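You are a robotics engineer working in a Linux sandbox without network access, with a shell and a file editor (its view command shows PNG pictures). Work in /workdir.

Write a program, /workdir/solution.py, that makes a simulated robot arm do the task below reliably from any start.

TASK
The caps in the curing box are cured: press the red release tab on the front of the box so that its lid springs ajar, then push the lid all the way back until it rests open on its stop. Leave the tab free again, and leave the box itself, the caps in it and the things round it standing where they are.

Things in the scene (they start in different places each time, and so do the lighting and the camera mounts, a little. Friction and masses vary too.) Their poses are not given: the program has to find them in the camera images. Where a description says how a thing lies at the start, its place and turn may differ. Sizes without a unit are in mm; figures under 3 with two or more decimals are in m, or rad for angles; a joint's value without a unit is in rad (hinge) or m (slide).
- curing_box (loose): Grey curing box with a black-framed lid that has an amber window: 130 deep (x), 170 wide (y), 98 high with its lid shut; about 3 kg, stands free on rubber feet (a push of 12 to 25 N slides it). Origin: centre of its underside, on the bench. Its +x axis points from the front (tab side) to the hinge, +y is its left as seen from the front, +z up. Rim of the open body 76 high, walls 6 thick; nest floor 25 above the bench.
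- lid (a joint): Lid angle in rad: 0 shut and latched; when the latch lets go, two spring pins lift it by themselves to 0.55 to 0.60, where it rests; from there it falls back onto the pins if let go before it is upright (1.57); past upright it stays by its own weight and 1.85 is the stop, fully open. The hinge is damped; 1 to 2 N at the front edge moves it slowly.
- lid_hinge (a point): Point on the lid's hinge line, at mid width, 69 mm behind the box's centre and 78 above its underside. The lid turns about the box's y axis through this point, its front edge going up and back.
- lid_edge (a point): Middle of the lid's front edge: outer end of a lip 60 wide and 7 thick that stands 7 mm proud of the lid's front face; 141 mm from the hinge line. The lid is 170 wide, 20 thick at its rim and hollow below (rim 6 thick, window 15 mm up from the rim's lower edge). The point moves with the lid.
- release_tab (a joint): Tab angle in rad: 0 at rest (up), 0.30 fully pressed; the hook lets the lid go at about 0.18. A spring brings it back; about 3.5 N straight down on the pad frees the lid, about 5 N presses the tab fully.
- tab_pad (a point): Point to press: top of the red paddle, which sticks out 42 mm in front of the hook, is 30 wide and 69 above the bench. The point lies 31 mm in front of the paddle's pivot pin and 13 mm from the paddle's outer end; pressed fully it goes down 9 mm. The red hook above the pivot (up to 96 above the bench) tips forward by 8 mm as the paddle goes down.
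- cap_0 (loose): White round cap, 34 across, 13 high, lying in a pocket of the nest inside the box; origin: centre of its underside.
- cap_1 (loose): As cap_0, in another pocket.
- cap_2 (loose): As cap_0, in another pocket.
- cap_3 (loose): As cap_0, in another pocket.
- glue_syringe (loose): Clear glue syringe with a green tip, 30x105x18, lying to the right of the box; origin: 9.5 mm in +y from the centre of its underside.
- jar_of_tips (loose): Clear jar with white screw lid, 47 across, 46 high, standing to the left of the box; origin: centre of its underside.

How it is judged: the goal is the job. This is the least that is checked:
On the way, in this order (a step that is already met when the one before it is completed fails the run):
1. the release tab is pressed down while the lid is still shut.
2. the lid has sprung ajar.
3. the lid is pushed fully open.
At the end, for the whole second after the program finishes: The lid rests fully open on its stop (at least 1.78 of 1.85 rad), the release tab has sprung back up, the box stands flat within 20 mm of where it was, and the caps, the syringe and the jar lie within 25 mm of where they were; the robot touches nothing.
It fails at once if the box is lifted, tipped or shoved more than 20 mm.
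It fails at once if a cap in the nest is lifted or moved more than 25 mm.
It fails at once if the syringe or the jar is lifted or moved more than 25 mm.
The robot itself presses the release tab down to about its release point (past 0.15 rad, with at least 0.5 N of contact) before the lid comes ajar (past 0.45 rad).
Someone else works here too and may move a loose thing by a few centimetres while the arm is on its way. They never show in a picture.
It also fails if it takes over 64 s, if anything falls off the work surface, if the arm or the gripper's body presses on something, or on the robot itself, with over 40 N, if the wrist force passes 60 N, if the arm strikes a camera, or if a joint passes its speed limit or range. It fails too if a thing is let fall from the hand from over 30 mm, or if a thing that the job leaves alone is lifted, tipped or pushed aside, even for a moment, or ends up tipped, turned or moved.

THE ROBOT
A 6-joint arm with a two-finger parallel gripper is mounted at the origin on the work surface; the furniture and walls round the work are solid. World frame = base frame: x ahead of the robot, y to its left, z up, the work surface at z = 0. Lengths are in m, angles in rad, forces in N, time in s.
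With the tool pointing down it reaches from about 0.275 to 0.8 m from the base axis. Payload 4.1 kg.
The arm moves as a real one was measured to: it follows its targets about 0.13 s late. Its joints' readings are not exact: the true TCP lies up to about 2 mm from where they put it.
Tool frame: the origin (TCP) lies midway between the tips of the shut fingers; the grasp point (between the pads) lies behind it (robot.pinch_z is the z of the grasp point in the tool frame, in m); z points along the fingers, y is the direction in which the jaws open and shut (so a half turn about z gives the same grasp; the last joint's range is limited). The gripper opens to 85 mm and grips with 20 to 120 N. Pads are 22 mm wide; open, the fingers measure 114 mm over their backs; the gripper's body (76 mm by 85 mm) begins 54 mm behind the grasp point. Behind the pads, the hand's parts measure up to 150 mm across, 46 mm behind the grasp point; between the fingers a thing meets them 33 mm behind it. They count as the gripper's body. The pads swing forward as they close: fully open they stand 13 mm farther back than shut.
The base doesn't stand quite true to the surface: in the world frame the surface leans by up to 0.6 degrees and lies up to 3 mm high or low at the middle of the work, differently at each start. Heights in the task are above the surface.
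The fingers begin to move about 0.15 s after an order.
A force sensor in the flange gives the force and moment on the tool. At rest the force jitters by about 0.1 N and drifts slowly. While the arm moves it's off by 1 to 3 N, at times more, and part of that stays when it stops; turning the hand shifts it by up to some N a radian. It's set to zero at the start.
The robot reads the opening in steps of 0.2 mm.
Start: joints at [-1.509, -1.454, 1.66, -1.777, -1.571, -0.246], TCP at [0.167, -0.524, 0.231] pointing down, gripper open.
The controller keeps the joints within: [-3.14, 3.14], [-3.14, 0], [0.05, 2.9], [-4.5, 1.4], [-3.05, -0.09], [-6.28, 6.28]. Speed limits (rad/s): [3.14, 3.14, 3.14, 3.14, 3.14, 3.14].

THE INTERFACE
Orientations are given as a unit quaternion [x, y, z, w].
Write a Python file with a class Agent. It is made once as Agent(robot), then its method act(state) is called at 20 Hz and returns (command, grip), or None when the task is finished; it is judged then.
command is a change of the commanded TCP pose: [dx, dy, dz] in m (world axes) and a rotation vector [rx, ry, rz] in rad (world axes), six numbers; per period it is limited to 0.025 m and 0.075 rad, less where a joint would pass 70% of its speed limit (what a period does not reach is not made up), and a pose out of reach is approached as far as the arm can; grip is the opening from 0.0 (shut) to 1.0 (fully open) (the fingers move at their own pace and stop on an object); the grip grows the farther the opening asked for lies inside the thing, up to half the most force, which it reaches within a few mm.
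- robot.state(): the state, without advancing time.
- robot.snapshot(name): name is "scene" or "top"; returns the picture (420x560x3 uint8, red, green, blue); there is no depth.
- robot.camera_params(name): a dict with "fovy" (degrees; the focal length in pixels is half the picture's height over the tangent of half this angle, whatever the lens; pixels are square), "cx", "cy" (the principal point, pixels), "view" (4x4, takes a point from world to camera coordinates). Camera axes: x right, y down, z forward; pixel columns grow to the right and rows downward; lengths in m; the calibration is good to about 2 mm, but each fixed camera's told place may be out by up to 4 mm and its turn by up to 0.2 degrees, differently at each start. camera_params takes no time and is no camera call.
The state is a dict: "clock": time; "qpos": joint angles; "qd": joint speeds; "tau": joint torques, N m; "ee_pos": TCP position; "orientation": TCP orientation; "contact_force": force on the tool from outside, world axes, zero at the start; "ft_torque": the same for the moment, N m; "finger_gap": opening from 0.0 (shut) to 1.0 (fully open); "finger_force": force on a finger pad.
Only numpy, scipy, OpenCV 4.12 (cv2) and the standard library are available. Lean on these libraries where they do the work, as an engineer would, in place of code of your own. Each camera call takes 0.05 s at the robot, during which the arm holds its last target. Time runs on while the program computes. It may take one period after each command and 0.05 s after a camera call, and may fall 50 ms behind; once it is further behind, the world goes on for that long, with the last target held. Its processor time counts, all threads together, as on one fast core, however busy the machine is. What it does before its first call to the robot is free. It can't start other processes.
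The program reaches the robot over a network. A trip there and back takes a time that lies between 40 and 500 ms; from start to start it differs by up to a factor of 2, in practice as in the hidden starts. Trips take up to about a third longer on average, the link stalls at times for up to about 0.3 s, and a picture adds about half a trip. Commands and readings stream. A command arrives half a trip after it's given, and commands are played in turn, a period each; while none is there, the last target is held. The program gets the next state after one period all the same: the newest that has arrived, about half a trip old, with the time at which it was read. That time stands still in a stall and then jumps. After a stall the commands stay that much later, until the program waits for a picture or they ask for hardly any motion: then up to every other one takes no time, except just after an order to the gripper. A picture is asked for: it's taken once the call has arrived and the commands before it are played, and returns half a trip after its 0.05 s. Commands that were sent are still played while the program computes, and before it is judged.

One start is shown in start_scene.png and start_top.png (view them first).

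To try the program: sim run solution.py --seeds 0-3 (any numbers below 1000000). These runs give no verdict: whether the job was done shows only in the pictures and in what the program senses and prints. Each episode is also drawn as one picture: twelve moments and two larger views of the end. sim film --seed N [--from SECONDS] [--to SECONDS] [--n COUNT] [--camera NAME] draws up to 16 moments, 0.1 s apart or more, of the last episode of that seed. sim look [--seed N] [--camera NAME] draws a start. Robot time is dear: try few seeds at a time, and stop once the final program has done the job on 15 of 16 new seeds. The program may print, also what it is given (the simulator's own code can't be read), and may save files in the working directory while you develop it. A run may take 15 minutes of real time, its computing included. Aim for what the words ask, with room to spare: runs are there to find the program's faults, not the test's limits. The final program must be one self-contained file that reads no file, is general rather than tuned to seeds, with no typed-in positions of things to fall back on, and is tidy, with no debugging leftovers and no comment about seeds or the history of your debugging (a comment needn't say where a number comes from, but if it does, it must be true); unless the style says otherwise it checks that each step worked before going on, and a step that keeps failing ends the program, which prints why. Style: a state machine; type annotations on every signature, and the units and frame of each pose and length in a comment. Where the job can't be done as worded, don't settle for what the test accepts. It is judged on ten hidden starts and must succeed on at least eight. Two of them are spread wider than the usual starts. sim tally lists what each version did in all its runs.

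View /workdir/start_scene.png

View /workdir/start_top.png

```bash
cd /workdir; ls -la; sim --help; sim run --help; sim look --help; sim film --help; python3 -V; nproc
```

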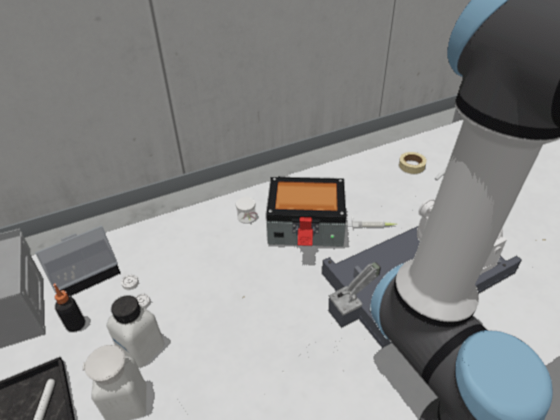

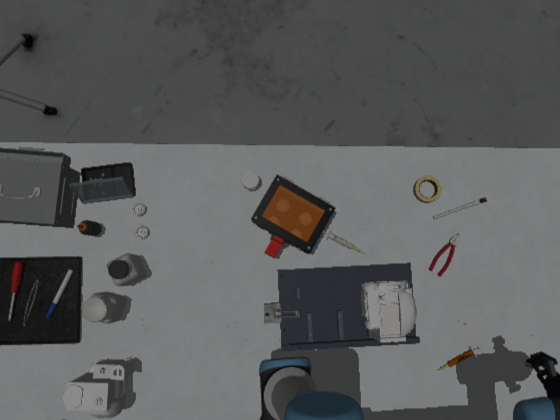

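```text
total 520
drwxr-xr-x  3 agent agent   4096 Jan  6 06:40 .
drwxr-xr-x 23 root  root    4096 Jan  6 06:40 ..
drwxr-xr-x  2 agent agent   4096 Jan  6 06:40 pics
-rw-r--r--  1 agent agent 237459 Jan  1  1970 start_scene.png
-rw-r--r--  1 agent agent 279440 Jan  1  1970 start_top.png
usage: sim [-h] {run,look,film,tally} ...

positional arguments:
  {run,look,film,tally}

options:
  -h, --help            show this help message and exit
usage: sim run [-h] [--seeds SEEDS] [--film] program

positional arguments:
  program

options:
  -h, --help     show this help message and exit
  --seeds SEEDS
  --film
usage: sim look [-h] [--seed SEED] [--camera CAMERA]

options:
  -h, --help       show this help message and exit
  --seed SEED
  --camera CAMERA
usage: sim film [-h] [--seed SEED] [--from START] [--to STOP] [--n N]
                [--camera CAMERA]

options:
  -h, --help       show this help message and exit
  --seed SEED
  --from START
  --to STOP
  --n N
  --camera CAMERA
Python 3.13.15
4
```

```bash
cd /workdir; for s in 0 1 2 3 4 5 6 7; do sim look --seed $s --camera top; sim look --seed $s --camera scene; done; sim look --seed 0; ls -la pics; python3 -c "import cv2,scipy,numpy;print(cv2.__version__,scipy.__version__,numpy.__version__)"; pip list 2>/dev/null
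```

```text
picture: /workdir/pics/look_1.png
picture: /workdir/pics/look_2.png
picture: /workdir/pics/look_3.png
picture: /workdir/pics/look_4.png
picture: /workdir/pics/look_5.png
picture: /workdir/pics/look_6.png
picture: /workdir/pics/look_7.png
picture: /workdir/pics/look_8.png
picture: /workdir/pics/look_9.png
picture: /workdir/pics/look_10.png
picture: /workdir/pics/look_11.png
picture: /workdir/pics/look_12.png
picture: /workdir/pics/look_13.png
picture: /workdir/pics/look_14.png
picture: /workdir/pics/look_15.png
picture: /workdir/pics/look_16.png
picture: /workdir/pics/look_17.png
total 4328
drwxr-xr-x 2 agent agent   4096 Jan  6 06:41 .
drwxr-xr-x 3 agent agent   4096 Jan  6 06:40 ..
-rw-r--r-- 1 agent agent 281496 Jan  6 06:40 look_1.png
-rw-r--r-- 1 agent agent 235684 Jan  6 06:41 look_10.png
-rw-r--r-- 1 agent agent 280324 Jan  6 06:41 look_11.png
-rw-r--r-- 1 agent agent 234438 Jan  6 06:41 look_12.png
-rw-r--r-- 1 agent agent 278420 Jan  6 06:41 look_13.png
-rw-r--r-- 1 agent agent 235489 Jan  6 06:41 look_14.png
-rw-r--r-- 1 agent agent 281326 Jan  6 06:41 look_15.png
-rw-r--r-- 1 agent agent 242804 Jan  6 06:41 look_16.png
-rw-r--r-- 1 agent agent 232643 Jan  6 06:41 look_17.png
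-rw-r--r-- 1 agent agent 232643 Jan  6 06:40 look_2.png
-rw-r--r-- 1 agent agent 283716 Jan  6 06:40 look_3.png
-rw-r--r-- 1 agent agent 238665 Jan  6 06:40 look_4.png
-rw-r--r-- 1 agent agent 285977 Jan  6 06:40 look_5.png
-rw-r--r-- 1 agent agent 247056 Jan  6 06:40 look_6.png
-rw-r--r-- 1 agent agent 282298 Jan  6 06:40 look_7.png
-rw-r--r-- 1 agent agent 239644 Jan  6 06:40 look_8.png
-rw-r--r-- 1 agent agent 278995 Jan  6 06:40 look_9.png
4.12.0 1.16.1 2.3.5
```

```bash
cd /workdir; python3 -c "
import cv2,numpy as np
for nm,o in(('top',1),('scene',2)):
    im=[cv2.imread(f'pics/look_{o+2*i}.png') for i in range(8)]
    print(im[0].shape)
    im.append(cv2.imread(f'start_{nm}.png'))
    cv2.imwrite(f'm_{nm}.png',np.vstack([np.hstack(im[i:i+3]) for i in (0,3,6)]))
"
```

View /workdir/m_top.png

View /workdir/m_scene.png

```text
(420, 560, 3)
(420, 560, 3)
```

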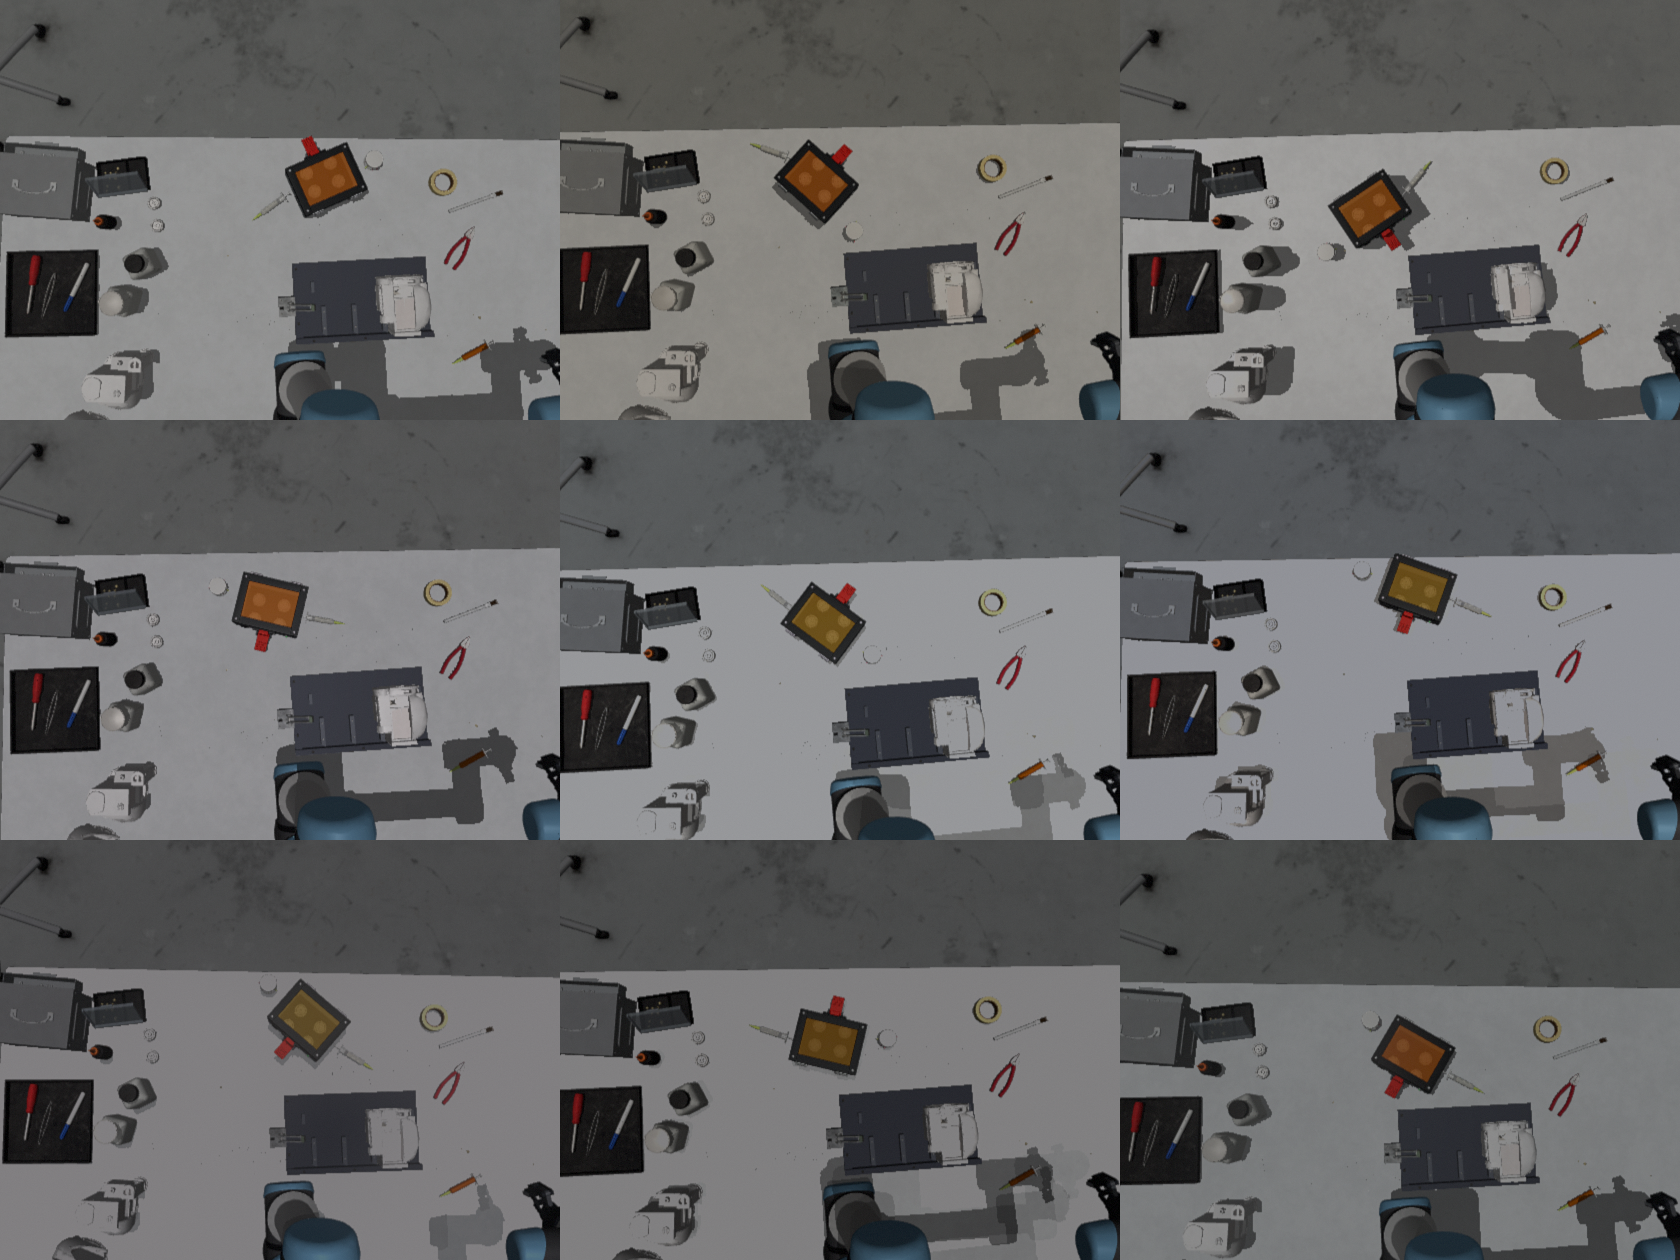

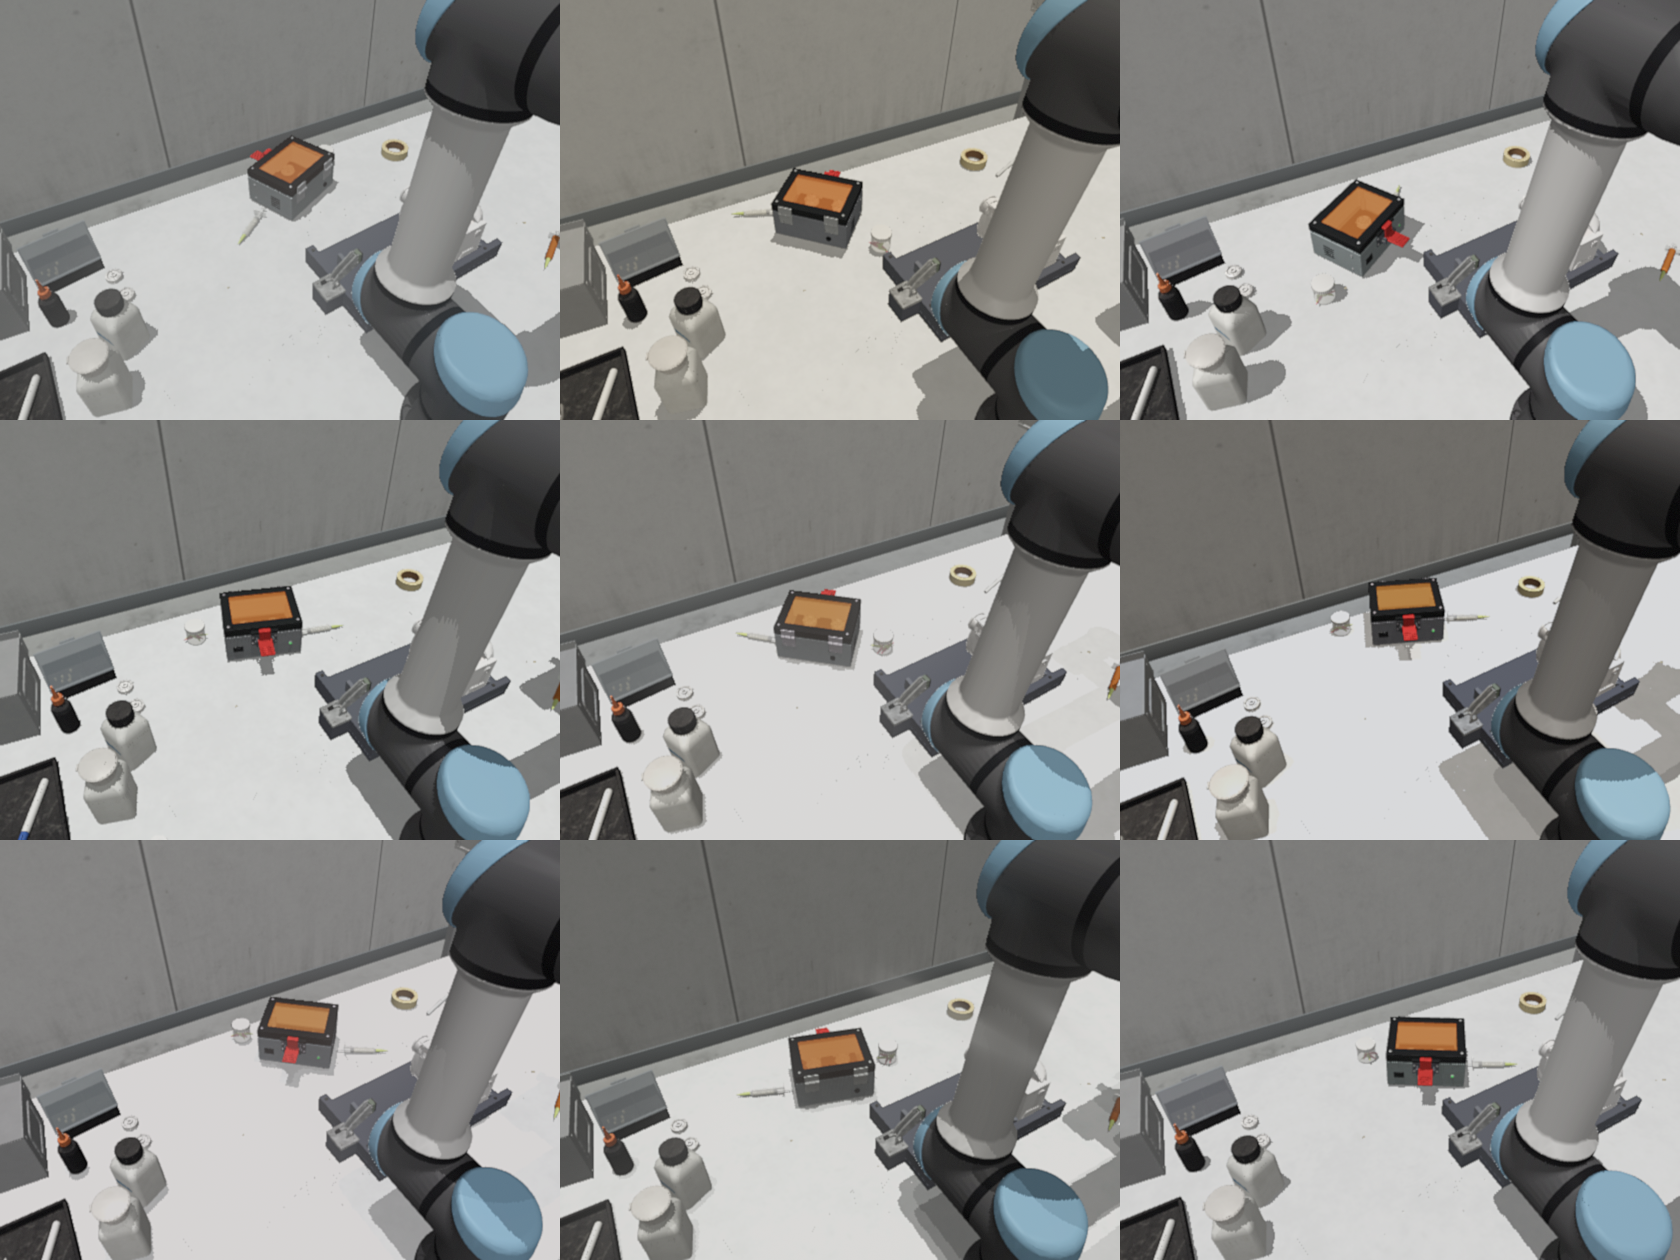

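```bash
cd /workdir; mkdir -p data; cat > probe.py <<'E'
import numpy as np, pickle, time, os
class Agent:
    def __init__(s, robot):
        s.r=robot
    def act(s, st):
        r=s.r
        d={'st':st}
        for n in ('top','scene'):
            d[n]=r.snapshot(n); d[n+'_p']=r.camera_params(n)
        np.set_printoptions(precision=4,suppress=True)
        print(r.pinch_z, st, r.state()['clock'])
        print(d['top_p'],d['scene_p'])
        pickle.dump(d,open(f'/workdir/data/p_{time.time_ns()}.pkl','wb'))
        return None
E
time sim run probe.py --seeds 0-3; ls data pics
```

```text
seed 0: ran (1.77 s)
  peaks (forces smoothed over 0.04 s; joint_speed as a share of its limit): {'wrist_N': 0.02, 'joint_speed': 0.0}
  printed:
    -0.0187 {'clock': 0.0, 'qpos': array([-1.5091, -1.4535,  1.66  , -1.7773, -1.5708, -0.2461]), 'qd': array([ 0.0013, -0.0008, -0.0026, -0.0012, -0.0019,  0.0001]), 'tau': array([ -0.0857, -27.7881, -22.7194,  -2.5281,  -0.0023,   0.0015]), 'ee_pos': array([ 0.1666, -0.5241,  0.2313]), 'orientation': array([ 0.8071, -0.5904, -0.    , -0.    ]), 'contact_force': array([0., 0., 0.]), 'ft_torque': array([-0.0001, -0.0009,  0.0005]), 'finger_force': 0.0, 'finger_gap': 1.0008196721311475} 0.4083
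    {'fovy': 43.75205610636951, 'cx': 284.44330716936537, 'cy': 212.8237253660538, 'view': array([[ 0.0041, -1.    , -0.0038,  0.046 ],
           [-0.9971, -0.0038, -0.0765,  0.5378],
           [ 0.0765,  0.0041, -0.9971,  1.3549],
           [ 0.    ,  0.    ,  0.    ,  1.    ]])} {'fovy': 47.403907268118054, 'cx': 285.6409601334721, 'cy': 205.25785979334154, 'view': array([[-0.4742, -0.88  , -0.026 ,  0.255 ],
           [-0.5918,  0.3405, -0.7306,  0.349 ],
           [ 0.6518, -0.3311, -0.6823,  0.7633],
           [ 0.    ,  0.    ,  0.    ,  1.    ]])}
seed 1: ran (1.66 s)
  peaks (forces smoothed over 0.04 s; joint_speed as a share of its limit): {'wrist_N': 0.02, 'joint_speed': 0.0}
  printed:
    -0.0187 {'clock': 0.0, 'qpos': array([-1.5091, -1.4535,  1.66  , -1.7773, -1.5708, -0.2461]), 'qd': array([-0.001 ,  0.0004, -0.0021, -0.0006,  0.0028,  0.0022]), 'tau': array([  0.2431, -28.0117, -22.6849,  -2.5183,   0.0157,   0.0036]), 'ee_pos': array([ 0.1666, -0.5241,  0.2313]), 'orientation': array([ 0.8071, -0.5904,  0.    ,  0.    ]), 'contact_force': array([0., 0., 0.]), 'ft_torque': array([0.0104, 0.0069, 0.0039]), 'finger_force': 0.0, 'finger_gap': 1.0008196721311475} 0.3167
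    {'fovy': 43.75205610636951, 'cx': 284.44330716936537, 'cy': 212.8237253660538, 'view': array([[-0.0193, -0.9998,  0.0076,  0.0376],
           [-0.9989,  0.019 , -0.0438,  0.5053],
           [ 0.0436, -0.0084, -0.999 ,  1.3666],
           [ 0.    ,  0.    ,  0.    ,  1.    ]])} {'fovy': 47.403907268118054, 'cx': 285.6409601334721, 'cy': 205.25785979334154, 'view': array([[-0.4342, -0.9008, -0.    ,  0.2787],
           [-0.6139,  0.296 , -0.7318,  0.3726],
           [ 0.6592, -0.3177, -0.6815,  0.7556],
           [ 0.    ,  0.    ,  0.    ,  1.    ]])}
seed 2: ran (1.71 s)
  peaks (forces smoothed over 0.04 s; joint_speed as a share of its limit): {'wrist_N': 0.02, 'joint_speed': 0.0}
  printed:
    -0.0187 {'clock': 0.0, 'qpos': array([-1.5091, -1.4535,  1.66  , -1.7773, -1.5708, -0.2461]), 'qd': array([-0.0008, -0.0011,  0.0019,  0.0006,  0.0021, -0.0019]), 'tau': array([ -0.1628, -27.7465, -22.7263,  -2.53  ,  -0.0052,  -0.0027]), 'ee_pos': array([ 0.1666, -0.5241,  0.2313]), 'orientation': array([ 0.8071, -0.5904, -0.    , -0.    ]), 'contact_force': array([0., 0., 0.]), 'ft_torque': array([-0.0002,  0.0015,  0.0011]), 'finger_force': 0.0, 'finger_gap': 1.0008196721311475} 0.3583
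    {'fovy': 43.75205610636951, 'cx': 284.44330716936537, 'cy': 212.8237253660538, 'view': array([[-0.0291, -0.9995, -0.0115,  0.0507],
           [-0.9968,  0.0298, -0.0744,  0.5195],
           [ 0.0747,  0.0093, -0.9972,  1.3771],
           [ 0.    ,  0.    ,  0.    ,  1.    ]])} {'fovy': 47.403907268118054, 'cx': 285.6409601334721, 'cy': 205.25785979334154, 'view': array([[-0.4444, -0.8958, -0.0058,  0.2448],
           [-0.6092,  0.307 , -0.7312,  0.3608],
           [ 0.6568, -0.3214, -0.6821,  0.7676],
           [ 0.    ,  0.    ,  0.    ,  1.    ]])}
seed 3: ran (1.74 s)
  peaks (forces smoothed over 0.04 s; joint_speed as a share of its limit): {'wrist_N': 0.02, 'joint_speed': 0.0}
  printed:
    -0.0187 {'clock': 0.0, 'qpos': array([-1.5091, -1.4535,  1.66  , -1.7773, -1.5708, -0.2461]), 'qd': array([-0.0012,  0.0012,  0.0002,  0.0017, -0.    , -0.0013]), 'tau': array([ -0.3138, -27.9291, -22.7006,  -2.5183,  -0.0163,  -0.0006]), 'ee_pos': array([ 0.1666, -0.5241,  0.2313]), 'orientation': array([ 0.8071, -0.5904,  0.    , -0.    ]), 'contact_force': array([0., 0., 0.]), 'ft_torque': array([-0.0082,  0.0013,  0.0063]), 'finger_force': 0.0, 'finger_gap': 1.0008196721311475} 0.3833
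    {'fovy': 43.75205610636951, 'cx': 284.44330716936537, 'cy': 212.8237253660538, 'view': array([[-0.0125, -0.9999, -0.0074,  0.0433],
           [-0.9975,  0.013 , -0.0696,  0.5167],
           [ 0.0696,  0.0065, -0.9976,  1.3723],
           [ 0.    ,  0.    ,  0.    ,  1.    ]])} {'fovy': 47.403907268118054, 'cx': 285.6409601334721, 'cy': 205.25785979334154, 'view': array([[-0.4169, -0.9089,  0.0116,  0.2547],
           [-0.617 ,  0.2735, -0.7379,  0.3708],
           [ 0.6675, -0.3148, -0.6748,  0.7611],
           [ 0.    ,  0.    ,  0.    ,  1.    ]])}
4 run
data:
p_1799217706446502673.pkl
p_1799217706471843056.pkl
p_1799217706478485336.pkl
p_1799217706758214778.pkl

pics:
look_1.png
look_10.png
look_11.png
look_12.png
look_13.png
look_14.png
look_15.png
look_16.png
look_17.png
look_2.png
look_3.png
look_4.png
look_5.png
look_6.png
look_7.png
look_8.png
look_9.png

real	0m7.498s
user	0m0.036s
sys	0m0.011s
```

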